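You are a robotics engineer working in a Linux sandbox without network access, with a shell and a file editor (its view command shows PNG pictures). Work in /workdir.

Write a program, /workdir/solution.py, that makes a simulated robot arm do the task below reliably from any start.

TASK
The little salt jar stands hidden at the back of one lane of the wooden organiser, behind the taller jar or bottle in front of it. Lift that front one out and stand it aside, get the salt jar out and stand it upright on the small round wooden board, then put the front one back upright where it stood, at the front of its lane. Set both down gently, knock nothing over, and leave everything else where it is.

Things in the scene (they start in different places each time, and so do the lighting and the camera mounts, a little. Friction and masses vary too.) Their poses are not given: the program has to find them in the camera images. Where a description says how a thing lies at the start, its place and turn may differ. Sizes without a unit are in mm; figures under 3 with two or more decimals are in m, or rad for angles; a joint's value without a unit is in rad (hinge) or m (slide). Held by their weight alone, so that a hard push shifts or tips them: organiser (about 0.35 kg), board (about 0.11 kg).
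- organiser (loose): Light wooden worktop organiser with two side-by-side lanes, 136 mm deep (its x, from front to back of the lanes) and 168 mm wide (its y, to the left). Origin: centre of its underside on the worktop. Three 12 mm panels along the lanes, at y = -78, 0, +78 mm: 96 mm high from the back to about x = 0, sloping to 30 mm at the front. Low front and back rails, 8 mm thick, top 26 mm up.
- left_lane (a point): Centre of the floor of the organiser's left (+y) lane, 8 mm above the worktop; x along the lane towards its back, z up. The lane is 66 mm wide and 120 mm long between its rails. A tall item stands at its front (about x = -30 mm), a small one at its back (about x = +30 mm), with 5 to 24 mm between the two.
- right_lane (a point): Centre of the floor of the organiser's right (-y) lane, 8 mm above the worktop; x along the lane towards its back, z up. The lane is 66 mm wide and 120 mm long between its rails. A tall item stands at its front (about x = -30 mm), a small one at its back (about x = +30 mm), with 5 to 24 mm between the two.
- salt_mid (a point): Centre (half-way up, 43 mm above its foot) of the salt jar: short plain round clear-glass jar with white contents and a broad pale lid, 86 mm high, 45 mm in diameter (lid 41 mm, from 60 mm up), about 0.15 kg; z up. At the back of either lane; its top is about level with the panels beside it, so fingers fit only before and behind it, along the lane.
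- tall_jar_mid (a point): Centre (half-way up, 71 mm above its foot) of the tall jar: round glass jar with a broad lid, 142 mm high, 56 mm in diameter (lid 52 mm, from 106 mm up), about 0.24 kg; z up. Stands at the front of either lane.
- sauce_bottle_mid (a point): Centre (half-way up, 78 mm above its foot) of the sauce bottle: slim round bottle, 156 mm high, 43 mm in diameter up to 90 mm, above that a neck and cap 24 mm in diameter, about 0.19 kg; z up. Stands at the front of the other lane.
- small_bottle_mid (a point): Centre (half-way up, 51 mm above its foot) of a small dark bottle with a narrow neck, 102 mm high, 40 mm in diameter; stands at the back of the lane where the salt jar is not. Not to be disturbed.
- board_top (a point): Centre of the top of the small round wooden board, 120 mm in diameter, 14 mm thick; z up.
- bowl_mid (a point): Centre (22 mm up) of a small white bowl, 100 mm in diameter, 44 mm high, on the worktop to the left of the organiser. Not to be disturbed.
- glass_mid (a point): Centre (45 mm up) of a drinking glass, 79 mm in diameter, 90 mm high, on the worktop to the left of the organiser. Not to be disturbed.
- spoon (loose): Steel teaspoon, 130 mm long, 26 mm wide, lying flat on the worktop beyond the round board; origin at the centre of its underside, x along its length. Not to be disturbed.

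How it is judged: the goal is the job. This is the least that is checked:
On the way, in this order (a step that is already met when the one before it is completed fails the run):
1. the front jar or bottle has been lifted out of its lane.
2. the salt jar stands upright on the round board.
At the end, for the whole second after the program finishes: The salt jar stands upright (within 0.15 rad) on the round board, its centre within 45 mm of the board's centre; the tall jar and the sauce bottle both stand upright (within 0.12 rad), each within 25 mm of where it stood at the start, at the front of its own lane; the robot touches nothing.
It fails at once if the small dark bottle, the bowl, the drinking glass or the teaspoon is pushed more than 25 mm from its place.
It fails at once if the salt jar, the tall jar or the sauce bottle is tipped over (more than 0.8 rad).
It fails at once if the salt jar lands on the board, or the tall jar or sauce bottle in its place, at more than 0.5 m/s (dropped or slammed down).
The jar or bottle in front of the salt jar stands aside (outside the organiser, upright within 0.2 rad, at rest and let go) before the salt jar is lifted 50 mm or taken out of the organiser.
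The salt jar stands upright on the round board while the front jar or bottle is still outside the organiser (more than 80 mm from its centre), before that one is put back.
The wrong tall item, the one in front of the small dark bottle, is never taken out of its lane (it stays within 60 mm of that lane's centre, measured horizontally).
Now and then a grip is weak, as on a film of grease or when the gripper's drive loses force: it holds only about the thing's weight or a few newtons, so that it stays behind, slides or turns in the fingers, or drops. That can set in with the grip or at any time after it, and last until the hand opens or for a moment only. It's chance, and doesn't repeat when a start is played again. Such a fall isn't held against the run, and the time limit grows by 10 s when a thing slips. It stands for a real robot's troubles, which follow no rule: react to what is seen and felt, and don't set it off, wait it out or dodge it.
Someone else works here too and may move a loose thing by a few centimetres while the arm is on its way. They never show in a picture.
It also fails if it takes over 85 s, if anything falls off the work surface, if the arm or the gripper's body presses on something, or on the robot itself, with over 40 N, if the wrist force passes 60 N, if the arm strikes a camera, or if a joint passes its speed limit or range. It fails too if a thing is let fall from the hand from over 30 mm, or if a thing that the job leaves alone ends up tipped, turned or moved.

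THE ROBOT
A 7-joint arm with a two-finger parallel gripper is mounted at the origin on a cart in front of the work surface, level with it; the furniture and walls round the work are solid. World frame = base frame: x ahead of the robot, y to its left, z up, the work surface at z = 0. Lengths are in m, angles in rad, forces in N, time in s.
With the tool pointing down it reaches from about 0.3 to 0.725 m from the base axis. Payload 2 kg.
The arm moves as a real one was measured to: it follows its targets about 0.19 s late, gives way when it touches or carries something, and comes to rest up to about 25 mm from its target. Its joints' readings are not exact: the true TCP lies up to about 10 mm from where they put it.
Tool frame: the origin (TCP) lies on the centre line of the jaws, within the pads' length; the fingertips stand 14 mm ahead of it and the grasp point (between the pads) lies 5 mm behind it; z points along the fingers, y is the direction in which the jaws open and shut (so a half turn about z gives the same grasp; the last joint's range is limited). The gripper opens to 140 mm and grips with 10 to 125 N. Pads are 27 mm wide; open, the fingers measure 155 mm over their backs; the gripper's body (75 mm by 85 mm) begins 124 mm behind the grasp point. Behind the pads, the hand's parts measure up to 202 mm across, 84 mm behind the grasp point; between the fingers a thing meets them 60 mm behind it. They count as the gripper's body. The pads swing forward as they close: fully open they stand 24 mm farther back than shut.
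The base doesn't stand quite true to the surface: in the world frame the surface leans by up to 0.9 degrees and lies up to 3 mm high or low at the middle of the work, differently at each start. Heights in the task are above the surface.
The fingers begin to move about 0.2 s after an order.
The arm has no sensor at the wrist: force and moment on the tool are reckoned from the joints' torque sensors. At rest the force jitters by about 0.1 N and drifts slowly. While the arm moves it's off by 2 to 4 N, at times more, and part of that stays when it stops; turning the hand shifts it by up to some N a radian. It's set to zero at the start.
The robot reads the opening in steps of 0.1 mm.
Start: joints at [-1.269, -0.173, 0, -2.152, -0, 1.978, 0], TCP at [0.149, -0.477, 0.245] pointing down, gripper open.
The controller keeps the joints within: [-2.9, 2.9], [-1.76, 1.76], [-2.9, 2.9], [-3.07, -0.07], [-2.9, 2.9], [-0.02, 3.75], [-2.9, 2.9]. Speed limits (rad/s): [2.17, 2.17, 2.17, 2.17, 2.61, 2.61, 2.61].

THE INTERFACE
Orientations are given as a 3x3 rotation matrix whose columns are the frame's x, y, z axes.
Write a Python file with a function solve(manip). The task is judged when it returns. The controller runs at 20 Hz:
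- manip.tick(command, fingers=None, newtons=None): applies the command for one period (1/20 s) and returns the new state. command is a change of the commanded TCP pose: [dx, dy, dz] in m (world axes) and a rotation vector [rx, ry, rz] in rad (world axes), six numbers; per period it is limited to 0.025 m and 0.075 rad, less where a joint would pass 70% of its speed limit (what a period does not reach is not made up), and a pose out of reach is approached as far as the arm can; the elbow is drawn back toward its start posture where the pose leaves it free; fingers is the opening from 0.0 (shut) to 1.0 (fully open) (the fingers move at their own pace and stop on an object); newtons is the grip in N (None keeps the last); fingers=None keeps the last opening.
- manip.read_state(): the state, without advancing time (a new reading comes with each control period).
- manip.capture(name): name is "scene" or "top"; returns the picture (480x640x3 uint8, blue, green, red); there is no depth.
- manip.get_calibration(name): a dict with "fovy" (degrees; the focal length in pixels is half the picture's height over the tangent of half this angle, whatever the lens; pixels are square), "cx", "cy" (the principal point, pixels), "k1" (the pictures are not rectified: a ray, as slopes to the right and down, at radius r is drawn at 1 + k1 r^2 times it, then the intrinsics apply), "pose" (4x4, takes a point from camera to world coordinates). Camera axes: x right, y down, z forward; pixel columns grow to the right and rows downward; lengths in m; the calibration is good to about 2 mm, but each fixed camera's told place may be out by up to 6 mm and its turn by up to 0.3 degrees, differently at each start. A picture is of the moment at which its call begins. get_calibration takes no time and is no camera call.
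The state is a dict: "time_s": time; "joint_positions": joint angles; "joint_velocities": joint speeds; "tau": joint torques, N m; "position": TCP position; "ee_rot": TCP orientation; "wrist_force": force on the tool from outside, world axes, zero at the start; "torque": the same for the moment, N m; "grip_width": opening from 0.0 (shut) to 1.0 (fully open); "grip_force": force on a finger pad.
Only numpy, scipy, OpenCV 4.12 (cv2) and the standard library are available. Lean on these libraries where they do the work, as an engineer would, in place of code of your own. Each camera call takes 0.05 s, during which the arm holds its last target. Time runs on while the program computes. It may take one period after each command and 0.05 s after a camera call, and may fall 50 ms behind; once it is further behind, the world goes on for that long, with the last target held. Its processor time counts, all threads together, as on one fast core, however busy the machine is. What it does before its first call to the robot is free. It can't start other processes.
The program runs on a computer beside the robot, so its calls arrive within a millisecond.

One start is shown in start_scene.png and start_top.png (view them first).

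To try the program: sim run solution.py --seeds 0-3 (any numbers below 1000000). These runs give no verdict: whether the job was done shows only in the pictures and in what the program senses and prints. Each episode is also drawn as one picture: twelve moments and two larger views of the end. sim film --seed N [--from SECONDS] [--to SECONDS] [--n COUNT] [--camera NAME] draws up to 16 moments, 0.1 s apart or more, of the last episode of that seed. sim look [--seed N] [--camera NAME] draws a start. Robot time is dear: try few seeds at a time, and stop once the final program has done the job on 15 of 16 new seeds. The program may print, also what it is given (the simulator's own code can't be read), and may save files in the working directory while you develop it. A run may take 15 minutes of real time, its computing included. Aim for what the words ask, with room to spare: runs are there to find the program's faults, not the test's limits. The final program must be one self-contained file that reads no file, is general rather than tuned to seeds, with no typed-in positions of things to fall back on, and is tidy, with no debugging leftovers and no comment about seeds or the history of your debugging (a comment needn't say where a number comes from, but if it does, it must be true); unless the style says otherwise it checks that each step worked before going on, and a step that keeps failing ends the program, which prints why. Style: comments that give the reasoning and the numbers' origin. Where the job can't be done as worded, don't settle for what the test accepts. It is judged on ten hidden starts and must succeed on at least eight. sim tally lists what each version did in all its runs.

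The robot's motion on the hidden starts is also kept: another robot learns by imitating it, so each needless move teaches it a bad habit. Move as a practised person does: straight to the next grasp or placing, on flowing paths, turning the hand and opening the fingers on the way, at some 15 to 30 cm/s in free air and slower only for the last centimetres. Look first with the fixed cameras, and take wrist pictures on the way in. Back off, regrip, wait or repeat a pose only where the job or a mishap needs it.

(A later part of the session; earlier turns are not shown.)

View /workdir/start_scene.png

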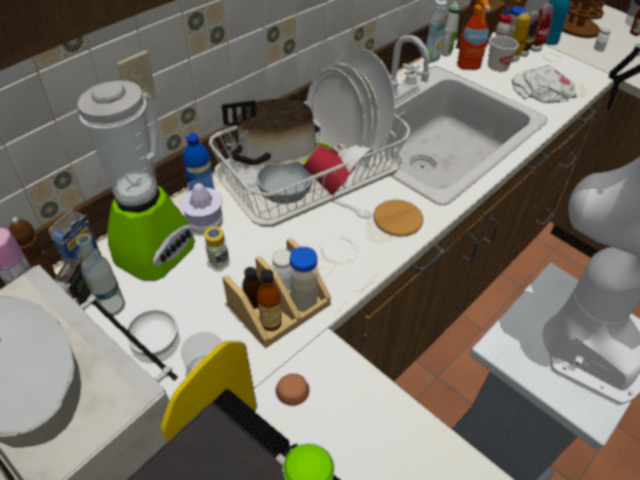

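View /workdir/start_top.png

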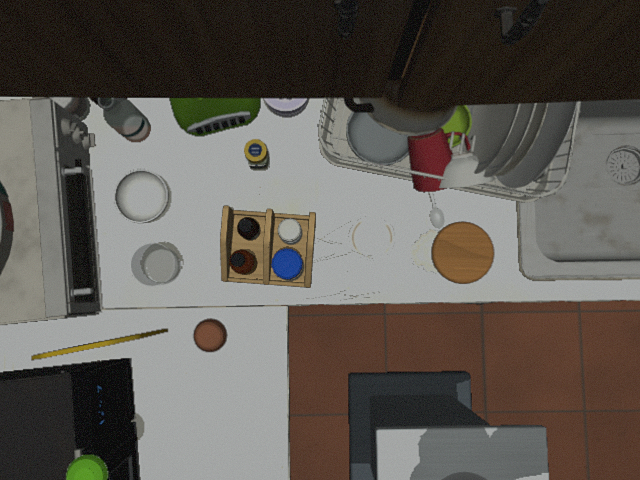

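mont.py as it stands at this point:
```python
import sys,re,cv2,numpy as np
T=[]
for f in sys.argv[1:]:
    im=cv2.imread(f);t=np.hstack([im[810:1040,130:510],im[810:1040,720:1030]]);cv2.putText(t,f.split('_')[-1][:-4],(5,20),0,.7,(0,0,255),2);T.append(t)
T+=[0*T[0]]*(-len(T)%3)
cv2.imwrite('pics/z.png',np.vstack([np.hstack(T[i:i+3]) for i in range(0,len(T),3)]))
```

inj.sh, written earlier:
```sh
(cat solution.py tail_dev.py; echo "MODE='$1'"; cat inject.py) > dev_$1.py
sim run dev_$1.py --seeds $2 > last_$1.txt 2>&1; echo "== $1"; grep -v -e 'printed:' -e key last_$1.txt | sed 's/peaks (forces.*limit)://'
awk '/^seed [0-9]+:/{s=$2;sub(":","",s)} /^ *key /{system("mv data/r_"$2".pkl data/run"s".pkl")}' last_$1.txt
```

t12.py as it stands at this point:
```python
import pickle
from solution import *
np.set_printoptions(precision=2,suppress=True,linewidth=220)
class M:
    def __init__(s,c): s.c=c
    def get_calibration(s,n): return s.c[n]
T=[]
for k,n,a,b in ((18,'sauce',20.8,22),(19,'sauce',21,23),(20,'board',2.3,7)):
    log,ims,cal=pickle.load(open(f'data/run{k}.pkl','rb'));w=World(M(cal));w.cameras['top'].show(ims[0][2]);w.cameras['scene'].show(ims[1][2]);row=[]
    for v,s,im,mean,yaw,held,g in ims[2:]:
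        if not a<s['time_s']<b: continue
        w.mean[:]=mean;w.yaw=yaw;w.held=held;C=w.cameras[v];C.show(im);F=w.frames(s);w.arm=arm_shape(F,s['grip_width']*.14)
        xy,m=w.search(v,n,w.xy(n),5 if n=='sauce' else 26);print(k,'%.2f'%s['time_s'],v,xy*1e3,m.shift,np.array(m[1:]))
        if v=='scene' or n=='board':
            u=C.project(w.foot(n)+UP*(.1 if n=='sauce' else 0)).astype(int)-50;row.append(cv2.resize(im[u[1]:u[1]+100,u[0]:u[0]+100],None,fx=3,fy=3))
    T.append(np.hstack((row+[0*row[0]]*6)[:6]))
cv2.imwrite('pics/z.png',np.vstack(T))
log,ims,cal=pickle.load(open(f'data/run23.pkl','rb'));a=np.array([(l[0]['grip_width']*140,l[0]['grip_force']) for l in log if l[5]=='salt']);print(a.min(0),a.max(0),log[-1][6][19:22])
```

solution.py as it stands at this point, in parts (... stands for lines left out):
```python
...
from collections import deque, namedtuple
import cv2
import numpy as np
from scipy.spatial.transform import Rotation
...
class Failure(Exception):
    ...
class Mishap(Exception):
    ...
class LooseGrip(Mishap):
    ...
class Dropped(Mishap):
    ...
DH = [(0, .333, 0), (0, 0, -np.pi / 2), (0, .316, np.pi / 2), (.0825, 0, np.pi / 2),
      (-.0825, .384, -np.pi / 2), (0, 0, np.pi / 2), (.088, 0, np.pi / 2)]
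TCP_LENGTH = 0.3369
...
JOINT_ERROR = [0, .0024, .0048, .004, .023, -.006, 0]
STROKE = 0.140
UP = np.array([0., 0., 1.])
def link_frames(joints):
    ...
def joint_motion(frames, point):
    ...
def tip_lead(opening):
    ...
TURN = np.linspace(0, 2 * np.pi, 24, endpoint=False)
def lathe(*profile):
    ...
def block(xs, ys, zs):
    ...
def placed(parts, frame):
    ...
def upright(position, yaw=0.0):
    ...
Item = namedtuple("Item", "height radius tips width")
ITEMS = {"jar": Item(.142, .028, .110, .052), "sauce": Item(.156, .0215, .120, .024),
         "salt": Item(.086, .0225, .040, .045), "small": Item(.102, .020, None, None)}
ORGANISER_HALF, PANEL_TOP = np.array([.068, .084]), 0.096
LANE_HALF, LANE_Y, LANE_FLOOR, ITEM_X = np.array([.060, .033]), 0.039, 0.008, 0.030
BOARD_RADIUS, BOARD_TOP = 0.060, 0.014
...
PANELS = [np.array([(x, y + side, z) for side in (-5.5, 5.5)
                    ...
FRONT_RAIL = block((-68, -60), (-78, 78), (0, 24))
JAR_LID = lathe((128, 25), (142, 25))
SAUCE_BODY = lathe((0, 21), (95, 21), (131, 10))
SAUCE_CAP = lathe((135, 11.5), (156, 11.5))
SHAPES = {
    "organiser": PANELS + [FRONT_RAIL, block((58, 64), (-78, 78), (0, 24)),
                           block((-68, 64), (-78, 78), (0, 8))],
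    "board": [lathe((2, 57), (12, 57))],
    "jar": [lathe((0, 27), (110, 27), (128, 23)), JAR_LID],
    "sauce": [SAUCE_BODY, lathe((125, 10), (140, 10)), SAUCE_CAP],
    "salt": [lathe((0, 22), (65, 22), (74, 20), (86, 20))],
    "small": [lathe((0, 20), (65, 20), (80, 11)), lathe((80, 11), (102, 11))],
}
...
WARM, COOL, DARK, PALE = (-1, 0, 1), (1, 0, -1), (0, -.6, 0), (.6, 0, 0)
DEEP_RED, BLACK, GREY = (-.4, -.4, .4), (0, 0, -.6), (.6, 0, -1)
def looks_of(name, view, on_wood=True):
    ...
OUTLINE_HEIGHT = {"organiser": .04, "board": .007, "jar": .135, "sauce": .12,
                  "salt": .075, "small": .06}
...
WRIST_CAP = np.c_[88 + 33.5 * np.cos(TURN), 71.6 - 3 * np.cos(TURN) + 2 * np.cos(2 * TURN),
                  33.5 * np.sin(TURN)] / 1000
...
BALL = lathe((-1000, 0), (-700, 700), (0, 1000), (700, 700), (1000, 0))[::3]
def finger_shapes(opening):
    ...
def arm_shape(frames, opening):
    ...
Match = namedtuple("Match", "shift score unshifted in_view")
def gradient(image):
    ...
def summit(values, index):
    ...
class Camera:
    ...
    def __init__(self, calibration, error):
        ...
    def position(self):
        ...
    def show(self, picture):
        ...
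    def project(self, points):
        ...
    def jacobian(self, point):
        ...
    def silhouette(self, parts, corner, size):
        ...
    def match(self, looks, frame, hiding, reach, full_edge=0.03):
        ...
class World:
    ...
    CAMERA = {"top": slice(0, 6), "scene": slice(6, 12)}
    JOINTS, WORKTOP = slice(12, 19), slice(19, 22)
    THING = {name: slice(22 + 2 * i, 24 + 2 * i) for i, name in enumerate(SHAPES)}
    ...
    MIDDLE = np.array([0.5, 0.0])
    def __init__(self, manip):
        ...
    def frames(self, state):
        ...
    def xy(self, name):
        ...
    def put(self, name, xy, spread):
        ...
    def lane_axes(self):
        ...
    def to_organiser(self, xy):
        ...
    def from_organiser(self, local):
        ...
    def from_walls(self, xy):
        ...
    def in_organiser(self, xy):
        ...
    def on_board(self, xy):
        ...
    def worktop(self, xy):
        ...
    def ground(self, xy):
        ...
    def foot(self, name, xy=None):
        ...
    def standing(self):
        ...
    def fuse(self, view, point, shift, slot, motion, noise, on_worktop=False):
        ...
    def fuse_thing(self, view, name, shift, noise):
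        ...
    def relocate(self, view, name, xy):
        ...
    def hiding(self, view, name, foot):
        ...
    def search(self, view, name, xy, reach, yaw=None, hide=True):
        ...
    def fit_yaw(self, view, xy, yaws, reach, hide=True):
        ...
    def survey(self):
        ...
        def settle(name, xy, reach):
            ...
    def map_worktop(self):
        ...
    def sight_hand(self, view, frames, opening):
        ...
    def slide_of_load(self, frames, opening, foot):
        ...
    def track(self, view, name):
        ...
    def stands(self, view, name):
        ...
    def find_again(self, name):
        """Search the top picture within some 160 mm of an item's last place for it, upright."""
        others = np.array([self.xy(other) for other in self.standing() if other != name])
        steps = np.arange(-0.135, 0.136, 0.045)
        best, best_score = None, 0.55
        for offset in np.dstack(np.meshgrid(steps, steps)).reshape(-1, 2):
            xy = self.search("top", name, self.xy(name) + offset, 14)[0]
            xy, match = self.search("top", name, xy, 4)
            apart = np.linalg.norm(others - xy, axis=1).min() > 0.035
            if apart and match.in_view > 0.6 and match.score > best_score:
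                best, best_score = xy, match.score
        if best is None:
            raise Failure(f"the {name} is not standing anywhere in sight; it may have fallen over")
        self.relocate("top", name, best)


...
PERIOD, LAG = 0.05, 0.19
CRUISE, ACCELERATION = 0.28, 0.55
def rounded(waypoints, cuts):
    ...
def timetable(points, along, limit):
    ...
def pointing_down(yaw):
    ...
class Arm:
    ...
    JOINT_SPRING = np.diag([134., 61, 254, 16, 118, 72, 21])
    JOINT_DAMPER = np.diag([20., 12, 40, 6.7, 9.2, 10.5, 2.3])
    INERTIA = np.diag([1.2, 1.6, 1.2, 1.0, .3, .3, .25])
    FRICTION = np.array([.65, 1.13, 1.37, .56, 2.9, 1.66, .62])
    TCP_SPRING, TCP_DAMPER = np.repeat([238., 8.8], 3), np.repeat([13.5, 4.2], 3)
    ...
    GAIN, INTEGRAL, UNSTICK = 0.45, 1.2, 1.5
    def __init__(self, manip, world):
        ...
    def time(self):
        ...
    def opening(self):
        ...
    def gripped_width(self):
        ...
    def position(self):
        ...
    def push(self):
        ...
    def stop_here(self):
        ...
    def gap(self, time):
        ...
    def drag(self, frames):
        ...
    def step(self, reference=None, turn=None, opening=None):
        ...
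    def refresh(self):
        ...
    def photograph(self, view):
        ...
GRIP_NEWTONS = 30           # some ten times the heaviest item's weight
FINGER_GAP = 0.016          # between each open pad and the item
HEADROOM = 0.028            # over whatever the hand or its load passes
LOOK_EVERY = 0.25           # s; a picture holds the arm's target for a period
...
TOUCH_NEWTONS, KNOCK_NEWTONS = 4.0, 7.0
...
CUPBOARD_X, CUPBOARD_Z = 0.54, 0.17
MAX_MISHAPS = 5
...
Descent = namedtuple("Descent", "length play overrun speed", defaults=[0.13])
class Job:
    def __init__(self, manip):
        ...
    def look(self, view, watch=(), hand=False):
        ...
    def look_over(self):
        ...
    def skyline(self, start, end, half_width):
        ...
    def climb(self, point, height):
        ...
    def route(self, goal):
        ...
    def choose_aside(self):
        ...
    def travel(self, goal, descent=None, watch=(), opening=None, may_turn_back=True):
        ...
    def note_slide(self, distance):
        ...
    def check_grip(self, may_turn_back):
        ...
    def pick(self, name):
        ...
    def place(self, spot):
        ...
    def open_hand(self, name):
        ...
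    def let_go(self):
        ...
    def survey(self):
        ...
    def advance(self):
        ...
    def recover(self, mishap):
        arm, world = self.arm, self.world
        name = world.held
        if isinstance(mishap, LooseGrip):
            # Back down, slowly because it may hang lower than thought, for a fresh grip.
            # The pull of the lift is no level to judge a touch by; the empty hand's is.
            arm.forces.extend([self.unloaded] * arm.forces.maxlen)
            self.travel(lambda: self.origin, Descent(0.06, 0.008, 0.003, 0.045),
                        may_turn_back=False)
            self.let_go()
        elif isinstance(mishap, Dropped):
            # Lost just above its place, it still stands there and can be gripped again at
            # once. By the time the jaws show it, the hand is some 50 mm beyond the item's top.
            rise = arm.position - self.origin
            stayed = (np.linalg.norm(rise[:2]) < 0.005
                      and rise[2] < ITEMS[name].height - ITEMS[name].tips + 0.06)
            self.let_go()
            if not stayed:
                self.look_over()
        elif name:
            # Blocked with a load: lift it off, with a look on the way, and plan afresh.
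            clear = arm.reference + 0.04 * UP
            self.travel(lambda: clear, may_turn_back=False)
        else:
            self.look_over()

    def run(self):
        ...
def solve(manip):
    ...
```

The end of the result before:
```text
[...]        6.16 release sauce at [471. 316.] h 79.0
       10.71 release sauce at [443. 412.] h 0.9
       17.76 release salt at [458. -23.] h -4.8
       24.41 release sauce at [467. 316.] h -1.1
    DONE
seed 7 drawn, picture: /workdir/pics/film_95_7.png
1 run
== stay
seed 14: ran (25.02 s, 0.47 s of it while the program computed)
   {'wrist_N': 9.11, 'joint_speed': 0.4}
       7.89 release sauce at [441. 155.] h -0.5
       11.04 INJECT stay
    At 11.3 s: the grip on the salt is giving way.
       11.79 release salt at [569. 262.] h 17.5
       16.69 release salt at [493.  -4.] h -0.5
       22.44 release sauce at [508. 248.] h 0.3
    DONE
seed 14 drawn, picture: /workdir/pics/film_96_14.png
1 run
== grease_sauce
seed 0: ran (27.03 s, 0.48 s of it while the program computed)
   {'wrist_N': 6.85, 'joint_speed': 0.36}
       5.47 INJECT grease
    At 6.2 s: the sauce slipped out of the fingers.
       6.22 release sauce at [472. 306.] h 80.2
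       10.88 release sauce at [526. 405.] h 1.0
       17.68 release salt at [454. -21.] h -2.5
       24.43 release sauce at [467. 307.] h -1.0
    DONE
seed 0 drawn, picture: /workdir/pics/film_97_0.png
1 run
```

```bash
cd /workdir; python3 - <<'E'
exec(open('t12.py').read().split('T=[]')[0])
log,ims,cal=pickle.load(open('data/run5.pkl','rb'));w=World(M(cal));T=[]
w.cameras['top'].show(ims[0][2])
for v,s,im,mean,yaw,held,g in ims[2:]:
    if v=='top' and s['position'][1]<-.12 and len(T)<2 or (v=='scene' and s['position'][1]<-.1 and len(T)<3 and len(T)>1):
        w.mean[:]=mean;w.yaw=yaw;C=w.cameras[v];C.show(im);u=C.project(w.foot('organiser')+UP*.05).astype(int)-70
        t=cv2.resize(im[u[1]:u[1]+140,u[0]:u[0]+140],None,fx=4,fy=4,interpolation=cv2.INTER_CUBIC)
        for q in C.project(lathe((86,20))+w.foot('salt')): cv2.circle(t,((q-u)*4+1.5).round().astype(int).tolist(),1,(0,255,0))
        T.append(t);print(v,w.search(v,'salt',w.xy('salt'),5))
cv2.imwrite('pics/z.png',np.hstack(T))
for l in log:
    s=l[0]
    if 11.2<s['time_s']<13.7: print('%.2f'%s['time_s'],s['position']*1e3,'ref %.1f'%(l[1][2]*1e3),'%.1f %.1f'%(s['grip_width']*140,s['grip_force']),s['wrist_force'])
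log=pickle.load(open('data/run16.pkl','rb'))[0]
for l in log[::2]:
    s=l[0]
    if 5.2<s['time_s']<7.6: print('%.2f'%s['time_s'],s['position']*1e3,'ref %.1f'%(l[1][2]*1e3),l[2][:3]*1e3,s['wrist_force'])
E
```

View /workdir/pics/z.png

```text
top (array([0.51, 0.3 ]), Match(shift=array([5., 5.]), score=np.float32(0.0), unshifted=np.float32(-0.04093518), in_view=np.float32(1.0)))
top (array([0.48, 0.29]), Match(shift=array([-0.01,  0.  ]), score=np.float32(0.6598193), unshifted=np.float32(0.6598193), in_view=np.float32(1.0)))
scene (array([0.48, 0.28]), Match(shift=array([ 0.85, -2.14]), score=np.float32(0.31109434), unshifted=np.float32(0.2432849), in_view=np.float32(0.6848034)))
11.25 [521.22 299.58  60.45] ref 76.5 43.2 30.3 [ 1.13 -0.68 -1.78]
11.30 [521.36 299.63  61.28] ref 84.0 43.2 30.3 [ 1.26  0.42 -3.29]
11.35 [521.29 299.42  63.46] ref 93.0 43.2 30.3 [ 1.77  0.03 -5.03]
11.45 [521.14 298.85  73.34] ref 115.0 43.2 30.3 [ 0.96 -1.08 -2.86]
11.50 [521.53 298.9   80.48] ref 128.0 43.2 30.3 [ 0.16 -1.18 -4.39]
11.55 [521.48 298.66  89.27] ref 142.0 43.2 30.3 [ 1.83 -0.58 -3.41]
11.60 [521.52 298.51 100.32] ref 156.0 43.2 30.3 [ 1.15 -0.23 -3.76]
11.65 [521.71 298.5  113.36] ref 169.0 43.2 30.3 [ 1.88 -0.36 -3.72]
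11.75 [522.67 299.06 143.37] ref 190.9 46.0 0.0 [-0.53 -0.74 -0.74]
11.80 [523.28 299.58 157.93] ref 199.7 36.1 0.0 [ 0.33  0.15 -0.1 ]
11.85 [523.04 299.41 171.35] ref 199.7 23.6 0.0 [ 1.24  0.2  -0.2 ]
11.90 [522.62 298.86 183.58] ref 199.7 11.1 0.0 [1.27 0.32 0.83]
11.95 [522.43 298.15 193.08] ref 199.7 0.9 0.0 [ 0.42 -0.03  1.49]
12.00 [522.34 297.49 198.97] ref 199.7 0.0 0.0 [ 1.37 -0.79  2.18]
12.05 [522.47 297.24 201.69] ref 199.7 10.0 0.0 [ 0.68 -0.64 -0.35]
12.10 [522.54 297.21 202.34] ref 199.7 22.4 0.0 [ 1.66 -0.29 -1.11]
12.15 [522.14 297.01 202.08] ref 199.7 34.9 0.0 [ 0.93 -1.1  -0.87]
12.20 [521.67 296.79 201.69] ref 199.7 47.4 0.0 [ 1.2   0.16 -0.43]
12.25 [521.4  296.71 201.26] ref 199.7 59.9 0.0 [ 1.42 -0.46 -0.15]
12.30 [521.43 296.78 200.86] ref 198.9 72.3 0.0 [ 0.28 -0.79 -0.27]
12.40 [521.7  296.85 200.03] ref 193.5 77.0 0.0 [ 1.28 -0.85 -0.15]
12.45 [521.61 296.71 199.35] ref 188.7 77.0 0.0 [ 1.81 -0.85 -0.44]
12.50 [521.41 296.55 198.21] ref 182.5 77.0 0.0 [ 1.05 -0.29  0.58]
12.55 [521.33 296.53 196.14] ref 175.0 77.0 0.0 [-0.06 -0.74  1.49]
12.60 [521.67 296.88 192.69] ref 166.0 77.0 0.0 [ 1.1  -1.31  3.34]
12.70 [522.43 297.92 181.07] ref 144.6 77.0 0.0 [ 0.78 -0.12  1.03]
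12.75 [522.18 298.14 173.79] ref 134.5 77.0 0.0 [-0.43 -0.28  1.23]
12.80 [522.51 298.74 165.42] ref 125.8 77.0 0.0 [ 0.92 -1.46  2.87]
12.85 [522.6  299.2  155.72] ref 118.3 77.0 0.0 [ 1.86 -0.38  0.6 ]
12.90 [522.4  299.46 145.56] ref 111.8 77.0 0.0 [ 1.55 -0.55 -0.11]
13.00 [521.78 299.65 126.6 ] ref 100.4 77.0 0.0 [ 0.24 -1.09 -1.23]
13.05 [521.46 299.63 118.87] ref 95.3 77.0 0.0 [ 0.45  0.44 -0.37]
13.10 [521.62 299.87 112.1 ] ref 90.6 77.0 0.0 [ 0.48 -0.73 -0.37]
13.15 [521.88 300.16 105.73] ref 86.3 77.0 0.0 [ 0.41 -1.06  0.36]
13.20 [522.06 300.42  99.77] ref 82.3 77.0 0.0 [2.2  0.23 0.05]
13.25 [522.14 300.63  94.28] ref 78.4 77.0 0.0 [ 1.17 -1.1   0.08]
13.30 [522.1  300.81  89.28] ref 74.8 77.0 0.0 [ 1.64 -0.15  0.6 ]
13.35 [522.02 300.99  84.76] ref 71.4 77.0 0.0 [ 0.76 -1.01  0.72]
13.40 [521.94 301.16  80.67] ref 68.1 77.0 0.0 [ 0.07 -0.41  0.93]
13.45 [521.89 301.31  76.93] ref 64.9 77.0 0.0 [ 1.05 -0.72 -0.13]
13.50 [521.88 301.44  73.48] ref 62.0 77.0 0.0 [ 0.6  -0.24  0.33]
13.55 [521.91 301.52  70.26] ref 60.1 77.0 0.0 [ 0.86 -0.27  0.47]
13.60 [521.98 301.57  67.53] ref 59.4 77.0 8.8 [ 0.2  -0.75 15.7 ]
13.65 [522.21 301.67  67.84] ref 68.4 77.0 2.9 [ 0.21 -1.03  7.7 ]
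5.25 [518.67 224.5  141.57] ref 152.1 [-1.96 -1.09  0.7 ] [-1.32 -0.31 -1.72]
5.35 [518.7  224.37 143.35] ref 165.8 [-2.03 -1.18  1.52] [-1.34 -0.51 -2.95]
5.50 [517.68 222.04 157.02] ref 196.8 [-1.55 -0.27  3.27] [-1.   -1.14 -4.99]
5.60 [518.   221.27 173.36] ref 207.4 [-1.36  1.76  4.33] [-1.14 -0.68 -5.33]
5.70 [518.61 221.71 193.39] ref 202.5 [-1.3   2.14  5.32] [-0.89 -1.48 -0.74]
5.85 [519.52 223.66 203.25] ref 195.5 [-2.79 -0.07  5.49] [-1.75  0.11 -2.48]
5.95 [517.41 223.45 200.59] ref 191.0 [-1.64 -0.87  0.93] [-1.68 -0.74 -1.07]
6.10 [515.39 222.53 193.  ] ref 184.2 [ 1.06 -0.09  0.17] [-0.9  -0.44 -2.32]
6.20 [515.77 222.71 187.62] ref 179.7 [2.02 0.47 1.55] [-1.99 -0.66 -2.47]
6.30 [516.68 223.37 182.41] ref 175.2 [1.3  0.09 2.36] [-2.57 -0.76 -2.34]
6.45 [516.97 224.3  175.88] ref 168.5 [ 0.71 -0.74  2.78] [-2.02 -0.36 -2.03]
6.55 [517.12 224.54 172.19] ref 164.0 [ 0.82 -1.05  2.  ] [-0.76  0.02 -1.86]
6.65 [517.29 224.3  168.11] ref 159.8 [ 0.75 -0.86  1.37] [-1.1  -1.35 -2.5 ]
6.75 [517.35 224.12 163.74] ref 155.8 [ 0.75 -0.45  1.14] [-1.45 -1.6  -1.94]
6.85 [517.39 224.16 159.44] ref 152.1 [ 0.86 -0.28  1.16] [-2.3  -0.49 -1.77]
6.95 [517.55 224.25 155.47] ref 148.7 [ 0.86 -0.2   1.25] [-1.22 -0.99 -0.25]
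7.05 [517.73 224.42 151.89] ref 145.5 [ 0.77 -0.21  1.24] [-1.59 -1.18 -2.74]
7.15 [517.85 224.65 148.66] ref 142.5 [ 0.7  -0.3   1.11] [-0.83 -0.76 -1.89]
7.25 [517.92 224.86 145.67] ref 139.5 [ 0.69 -0.42  0.91] [-1.45 -1.18 -2.33]
7.35 [517.97 225.01 142.79] ref 137.4 [ 0.72 -0.51  0.76] [-1.52 -0.85 -2.21]
7.45 [518.44 225.29 141.71] ref 140.3 [0. 0. 0.] [-2.45  0.34  1.07]
7.55 [518.47 225.39 141.72] ref 140.3 [-0.4  -0.22 -0.05] [-2.3  -0.04  0.45]
```

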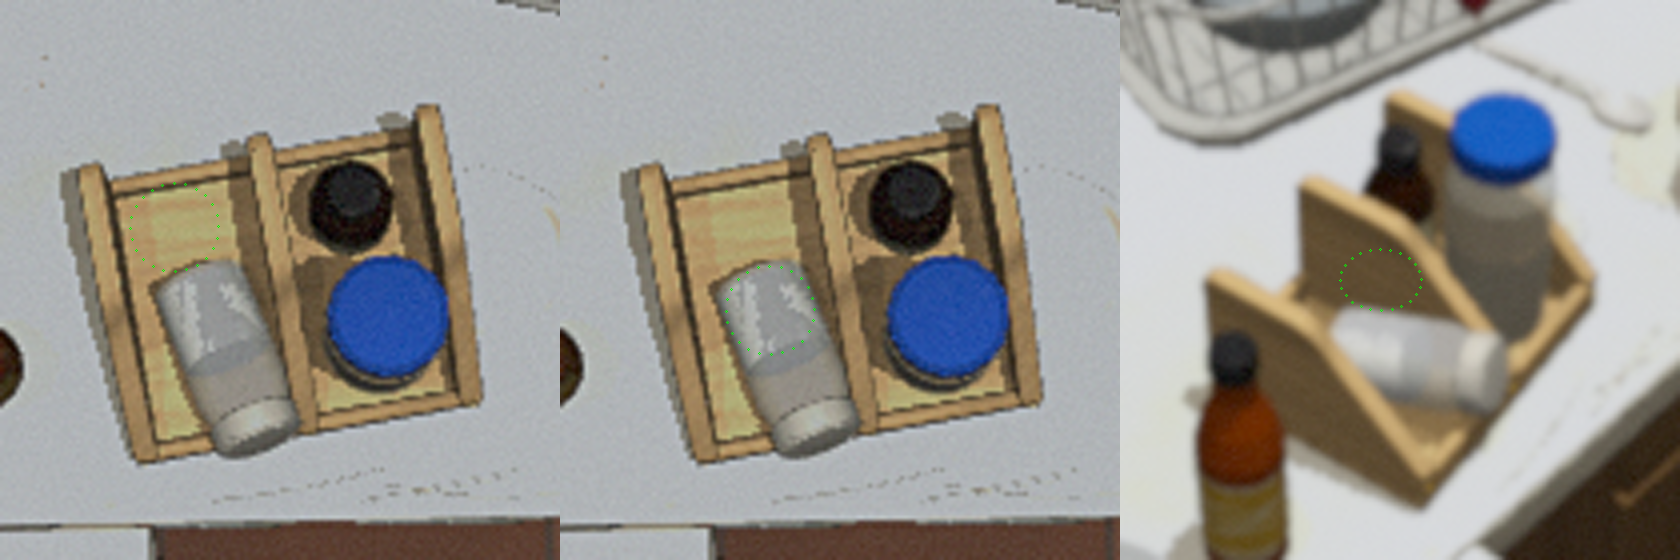

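```bash
cd /workdir; python3 - <<'E'
s=open('solution.py').read()
def rep(a,b):
    global s
    assert s.count(a)==1,(s.count(a),a)
    s=s.replace(a,b)
rep("        best, best_score = None, 0.55\n","        # From above an upright item scores over 0.7; the end of a lying jar nearly reaches that.\n        best, best_score = None, 0.7\n")
rep("Descent(0.06, 0.008, 0.003, 0.045)","Descent(0.06, 0.008, 0.003, 0.08)")
open('solution.py','w').write(s)
E
bash inj.sh weak_salt 5; bash inj.sh sag 16; bash inj.sh lost 8; bash inj.sh stay 14
```

```text
== weak_salt
seed 5: ran (18.7 s, 0.6 s of it while the program computed)
   {'wrist_N': 9.4, 'joint_speed': 0.29}
       7.87 release sauce at [462. 405.] h 1.4
       11.32 INJECT weak
    At 11.7 s: the salt slipped out of the fingers.
       11.67 release salt at [518. 306.] h 97.8
    At 13.5 s: the fingers met something on the way down to the salt.
    16.67 Stopped: the salt is not standing anywhere in sight; it may have fallen over
seed 5 drawn, picture: /workdir/pics/film_98_5.png
1 run
== sag
seed 16: ran (25.67 s, 0.33 s of it while the program computed)
   {'wrist_N': 6.29, 'joint_speed': 0.35}; upsets: ['board was moved 20 mm at 2.3 s']
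       5.42 INJECT sag
    At 5.5 s: the grip on the sauce is giving way.
       6.87 release sauce at [514. 229.] h 0.1
       10.52 release sauce at [452. 134.] h 0.6
       17.27 release salt at [505. -49.] h 0.8
       23.12 release sauce at [512. 229.] h -0.4
    DONE
seed 16 drawn, picture: /workdir/pics/film_99_16.png
1 run
== lost
seed 8: ran (24.8 s, 0.5 s of it while the program computed)
   {'wrist_N': 6.79, 'joint_speed': 0.42}; upsets: ['board was moved 16 mm at 14.2 s']
       8.20 release jar at [526. 447.] h 0.0
       11.15 INJECT lost
       15.65 release salt at [447.  65.] h -14.3
    At 19.2 s: the salt is not seen where it was set down.
    22.85 Stopped: the salt is not standing anywhere in sight; it may have fallen over
seed 8 drawn, picture: /workdir/pics/film_100_8.png
1 run
== stay
seed 14: ran (25.05 s, 0.6 s of it while the program computed)
   {'wrist_N': 11.16, 'joint_speed': 0.4}
       7.93 release sauce at [441. 155.] h -0.5
       11.08 INJECT stay
    At 11.4 s: the grip on the salt is giving way.
       11.83 release salt at [569. 262.] h 15.4
       16.73 release salt at [493.  -4.] h -0.4
       22.48 release sauce at [508. 248.] h 0.3
    DONE
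seed 14 drawn, picture: /workdir/pics/film_101_14.png
1 run
```

```bash
cd /workdir; python3 - <<'E'
s=open('solution.py').read()
def rep(a,b):
    global s
    assert s.count(a)==1,(s.count(a),a)
    s=s.replace(a,b)
rep("        # From above an upright item scores over 0.7; the end of a lying jar nearly reaches that.\n        best, best_score = None, 0.7\n","        best, best_score = None, 0.55\n")
rep('''            if apart and match.in_view > 0.6 and match.score > best_score:
''','''            # Against wood an upright item scores over 0.7, the end of a lying jar a little less.
            stands = match.score > 0.7 or not (self.in_organiser(xy) or self.on_board(xy))
            if apart and stands and match.in_view > 0.6 and match.score > best_score:
''')
open('solution.py','w').write(s)
E
awk 'length>100{print FNR": "length}' solution.py; bash inj.sh lost 8
sim run solution.py --seeds 200-215 > final.txt 2>&1; grep -v -e 'printed:' -e drawn final.txt | sed 's/peaks (forces.*limit)://; s/: the salt jar stands.*//'; python3 mont.py $(grep -o '/workdir/pics/film.*png' final.txt)
```

View /workdir/pics/z.png

```text
== lost
seed 8: ran (38.7 s, 0.6 s of it while the program computed)
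   {'wrist_N': 6.77, 'joint_speed': 0.42}; upsets: ['board was moved 16 mm at 14.2 s']
       8.18 release jar at [526. 447.] h 0.0
       11.13 INJECT lost
       15.63 release salt at [447.  65.] h -14.3
    At 19.2 s: the salt is not seen where it was set down.
       28.65 release salt at [468. -49.] h -0.3
       36.15 release jar at [478. 333.] h -0.3
    DONE
seed 8 drawn, picture: /workdir/pics/film_102_8.png
1 run
seed 200: ran (25.25 s, 0.3 s of it while the program computed)
   {'wrist_N': 8.42, 'joint_speed': 0.34}
    Done
seed 201: ran (22.9 s, 0.25 s of it while the program computed)
   {'wrist_N': 7.47, 'joint_speed': 0.29}
    Done
seed 202: ran (22.37 s, 0.27 s of it while the program computed)
   {'wrist_N': 6.42, 'joint_speed': 0.32}
    Done
seed 203: ran (21.55 s, 0.45 s of it while the program computed)
   {'wrist_N': 6.69, 'joint_speed': 0.33}; upsets: ['board was moved 23 mm at 10.1 s']
    Done
seed 204: ran (22.77 s, 0.33 s of it while the program computed)
   {'wrist_N': 7.29, 'joint_speed': 0.31}
    Done
seed 205: ran (22.78 s, 0.33 s of it while the program computed)
   {'wrist_N': 7.56, 'joint_speed': 0.32}; upsets: ['board was moved 21 mm at 2.9 s']
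    Done
seed 206: ran (22.98 s, 0.28 s of it while the program computed)
   {'wrist_N': 6.41, 'joint_speed': 0.34}; upsets: ['board was moved 22 mm at 13.2 s']
    Done
seed 207: ran (24.48 s, 0.28 s of it while the program computed)
   {'wrist_N': 7.09, 'joint_speed': 0.29}; upsets: ['board was moved 16 mm at 2.2 s']
    Done
seed 208: ran (22.87 s, 0.28 s of it while the program computed)
   {'wrist_N': 6.89, 'joint_speed': 0.41}
    Done
seed 209: ran (22.47 s, 0.27 s of it while the program computed)
   {'wrist_N': 8.19, 'joint_speed': 0.29}
    Done
seed 210: ran (24.08 s, 0.23 s of it while the program computed)
   {'wrist_N': 5.96, 'joint_speed': 0.27}; upsets: ['board was moved 23 mm at 3.1 s']
    Done
seed 211: ran (24.22 s, 0.27 s of it while the program computed)
   {'wrist_N': 7.53, 'joint_speed': 0.29}; upsets: ['board was moved 22 mm at 13.4 s']
    Done
seed 212: ran (25.14 s, 0.29 s of it while the program computed)
   {'wrist_N': 6.77, 'joint_speed': 0.34}
    Done
seed 213: ran (25.05 s, 0.25 s of it while the program computed)
   {'wrist_N': 7.71, 'joint_speed': 0.36}
    At 11.3 s: the grip on the salt is giving way.
    Done
seed 214: ran (24.73 s, 0.48 s of it while the program computed)
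   {'wrist_N': 5.89, 'joint_speed': 0.31}; upsets: ['board was moved 24 mm at 2.9 s']
    Done
seed 215: ran (24.32 s, 0.33 s of it while the program computed)
   {'wrist_N': 6.89, 'joint_speed': 0.31}; upsets: ['board was moved 25 mm at 2.3 s']
    Done
16 run
```

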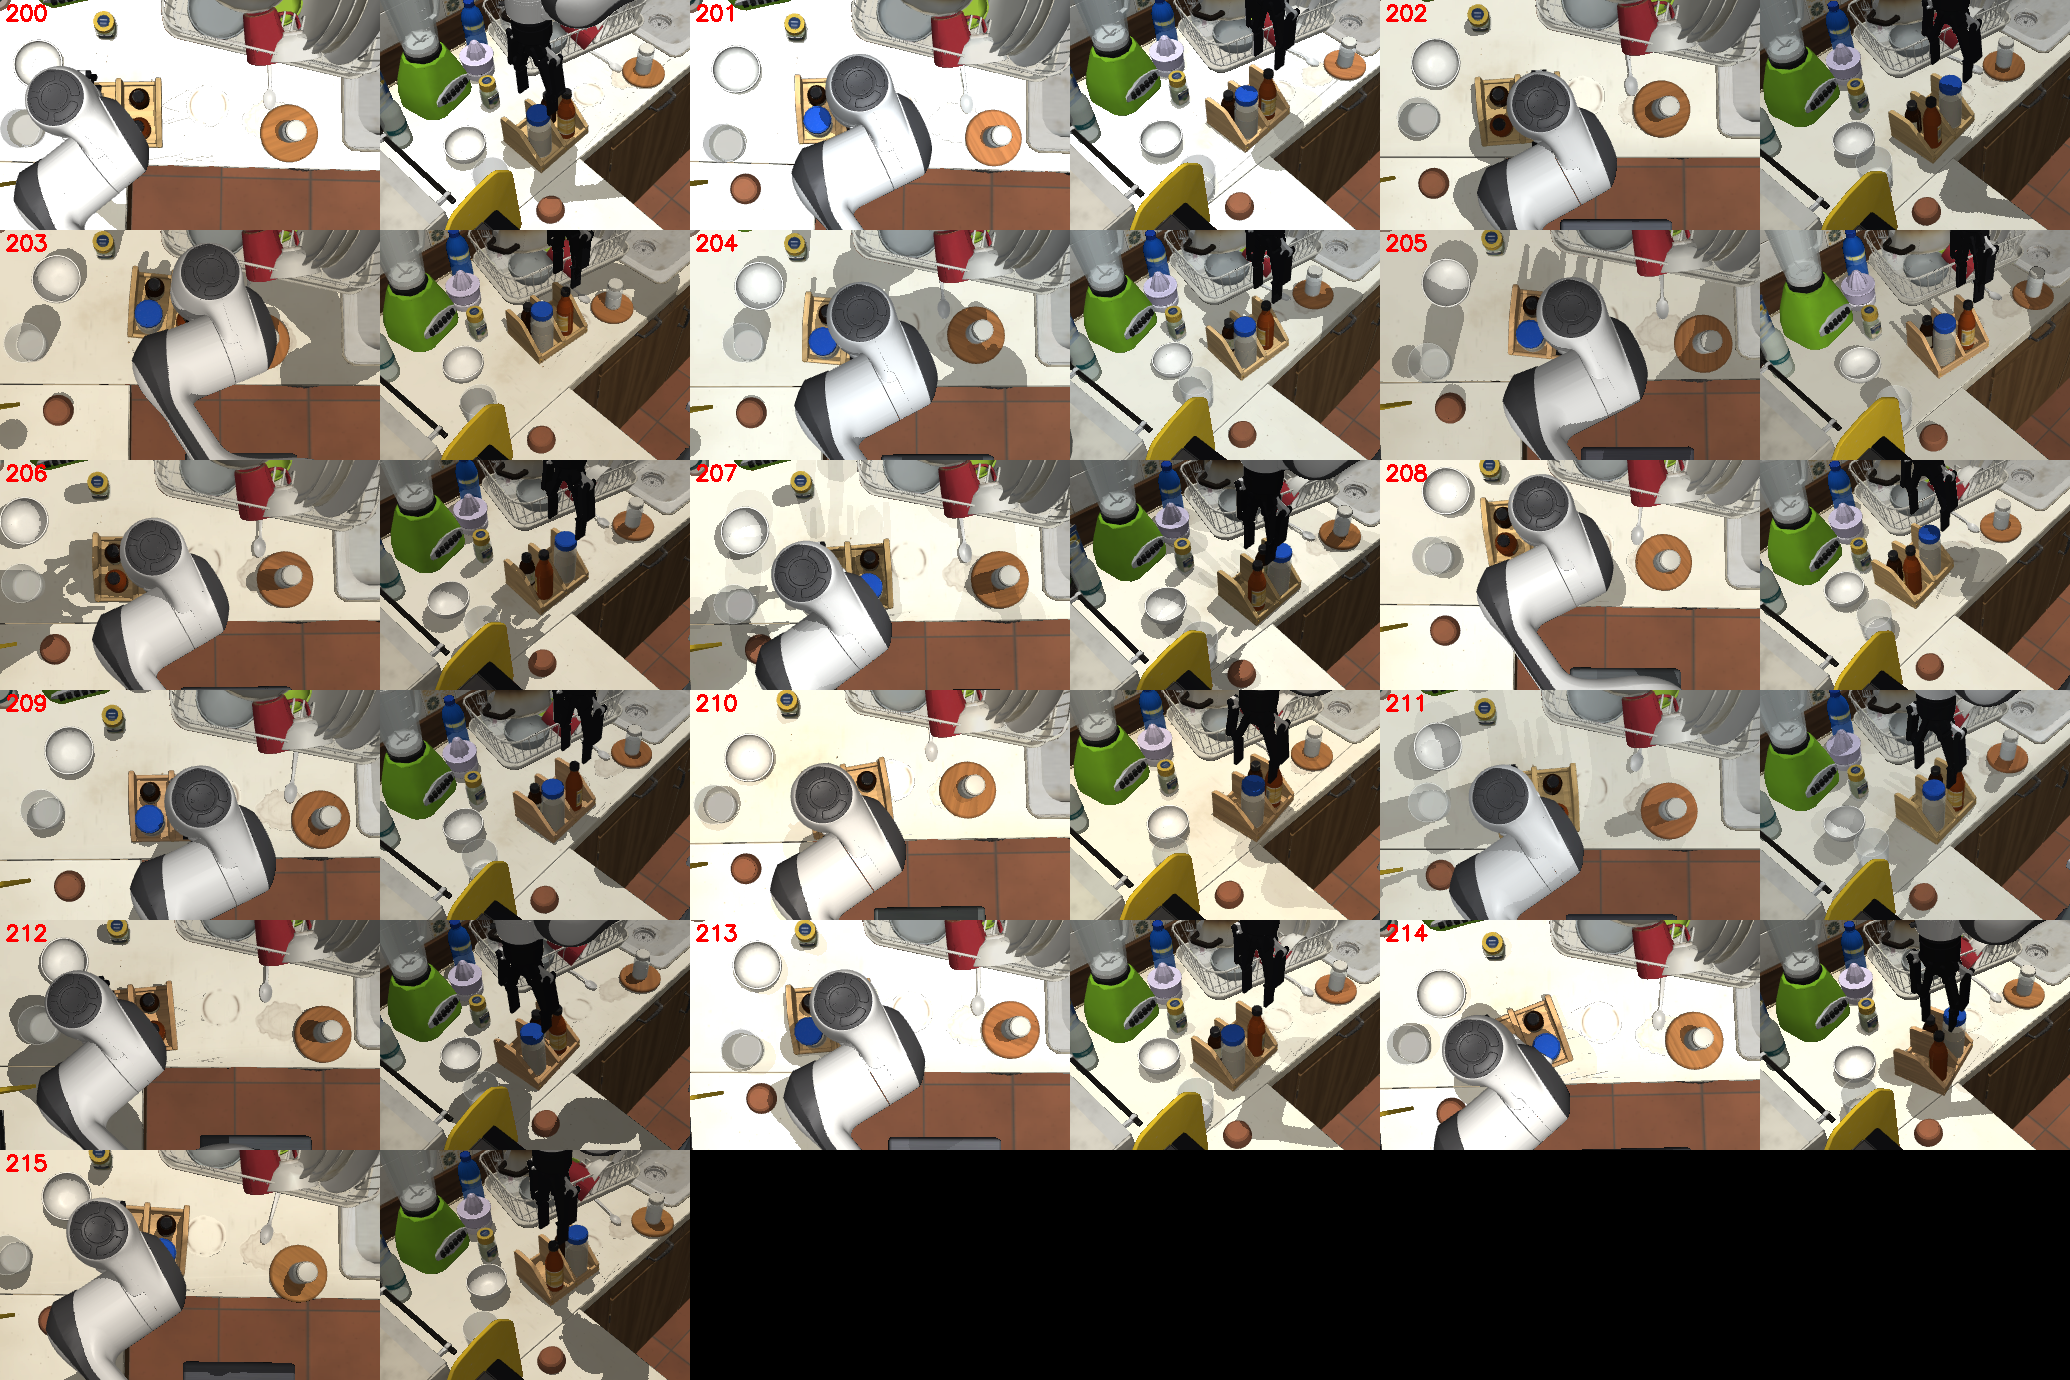

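```bash
cd /workdir; cp $(grep -o '/workdir/pics/film_[0-9]*_203.png' final.txt) pics/z.png; sim tally | tail -6; grep -n -i -e seed -e 'open(' -e pickle -e 'print(' solution.py; mkdir -p dev; mv t[0-9]*.py id*.py exp*.py dev*.py tail_dev.py inject.py part1.py v1.py tune.py armsim.py audit.py plot.py mont.py grab.py ren.py util.py *.sh *.txt dev/; ls
```

View /workdir/pics/z.png

```text
version 34, dev_weak_salt.py: 1 runs, on seeds 5; peak wrist force 9 N, highest fall 48 mm, largest shift of a thing to be left alone 114 mm
version 35, dev_sag.py: 1 runs, on seeds 16; peak wrist force 6 N, highest fall 0 mm, largest shift of a thing to be left alone 2 mm
version 36, dev_lost.py: 1 runs, on seeds 8; peak wrist force 7 N, highest fall 0 mm, largest shift of a thing to be left alone 125 mm
version 37, dev_stay.py: 1 runs, on seeds 14; peak wrist force 11 N, highest fall 0 mm, largest shift of a thing to be left alone 2 mm
version 38, dev_lost.py: 1 runs, on seeds 8; peak wrist force 7 N, highest fall 0 mm, largest shift of a thing to be left alone 6 mm
version 39, solution.py as it stands: 16 runs, on seeds 200-215; peak wrist force 8 N, highest fall 0 mm, largest shift of a thing to be left alone 9 mm
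1085:                print(f"At {self.arm.time:.1f} s: {mishap}.")
1093:        print("Done: the salt jar stands on the board and the front item is back in its lane.")
1095:        print(f"Stopped: {reason}.")
data
dev
pics
solution.py
start_scene.png
start_top.png
```

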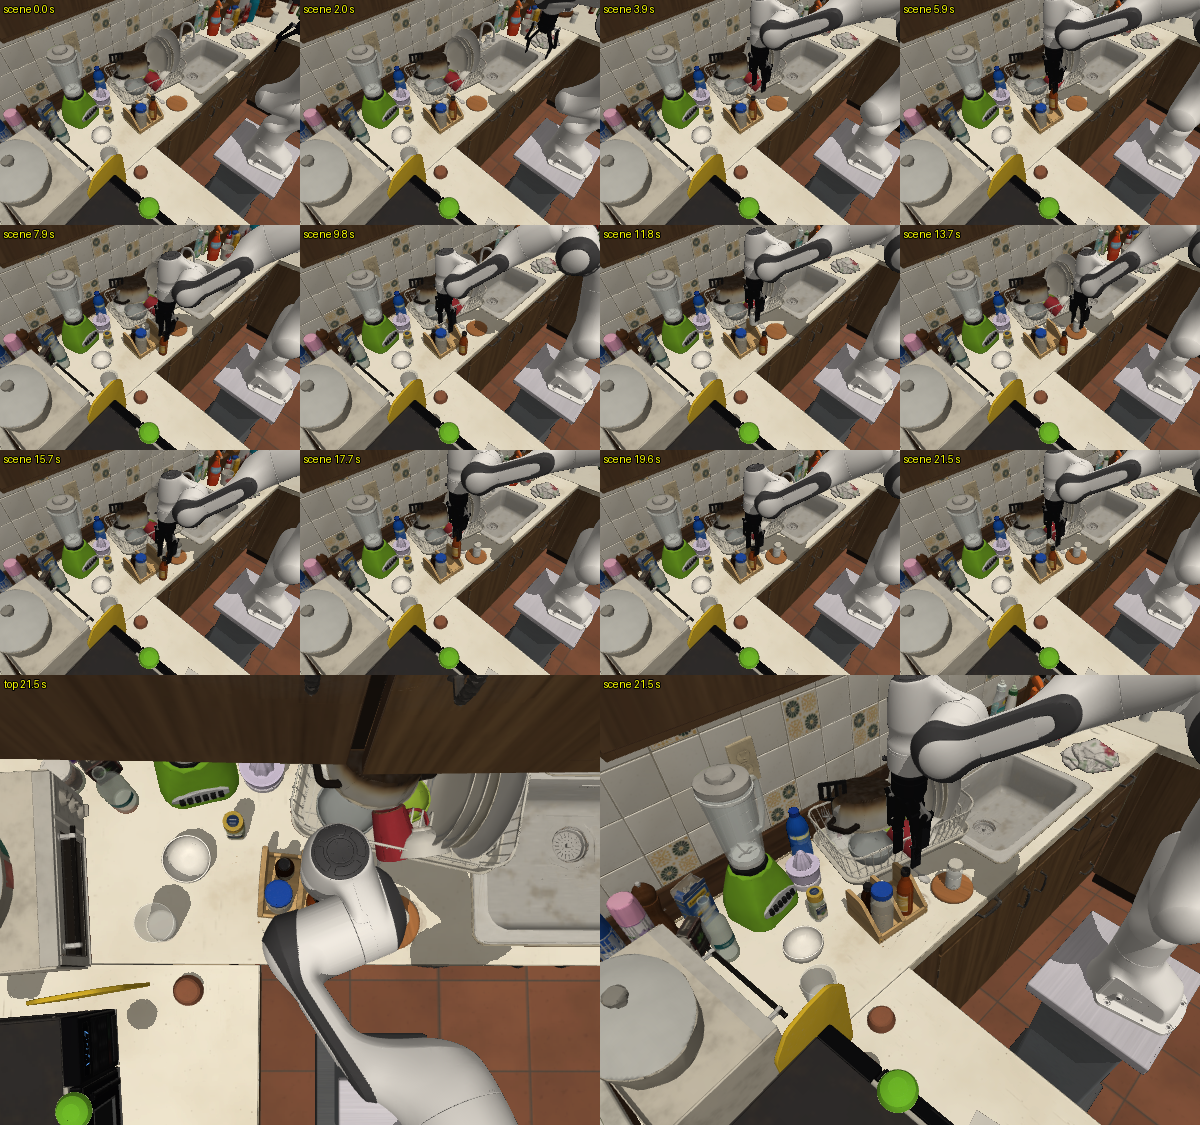

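```bash
cd /workdir && python3 -m py_compile solution.py && wc -l solution.py && ls -la solution.py && sim tally | tail -40
```

```text
1095 solution.py
-rw-r--r-- 1 agent agent 54779 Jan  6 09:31 solution.py
versions 1-27: 91 runs
version 28, dev_latesag_salt.py: 1 runs, on seeds 2; peak wrist force 6 N, highest fall 0 mm, largest shift of a thing to be left alone 3 mm
version 29, dev_latesag_jar.py: 1 runs, on seeds 1; peak wrist force 6 N, highest fall 0 mm, largest shift of a thing to be left alone 6 mm
version 30, dev_weak_salt.py: 1 runs, on seeds 5; peak wrist force 10 N, highest fall 40 mm, largest shift of a thing to be left alone 114 mm
version 31, dev_weak_sauce.py: 1 runs, on seeds 7; peak wrist force 7 N, highest fall 23 mm, largest shift of a thing to be left alone 2 mm
version 32, dev_stay.py: 1 runs, on seeds 14; peak wrist force 9 N, highest fall 0 mm, largest shift of a thing to be left alone 2 mm
version 33, dev_grease_sauce.py: 1 runs, on seeds 0; peak wrist force 7 N, highest fall 0 mm, largest shift of a thing to be left alone 2 mm
version 34, dev_weak_salt.py: 1 runs, on seeds 5; peak wrist force 9 N, highest fall 48 mm, largest shift of a thing to be left alone 114 mm
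version 35, dev_sag.py: 1 runs, on seeds 16; peak wrist force 6 N, highest fall 0 mm, largest shift of a thing to be left alone 2 mm
version 36, dev_lost.py: 1 runs, on seeds 8; peak wrist force 7 N, highest fall 0 mm, largest shift of a thing to be left alone 125 mm
version 37, dev_stay.py: 1 runs, on seeds 14; peak wrist force 11 N, highest fall 0 mm, largest shift of a thing to be left alone 2 mm
version 38, dev_lost.py: 1 runs, on seeds 8; peak wrist force 7 N, highest fall 0 mm, largest shift of a thing to be left alone 6 mm
version 39, solution.py as it stands: 16 runs, on seeds 200-215; peak wrist force 8 N, highest fall 0 mm, largest shift of a thing to be left alone 9 mm
```

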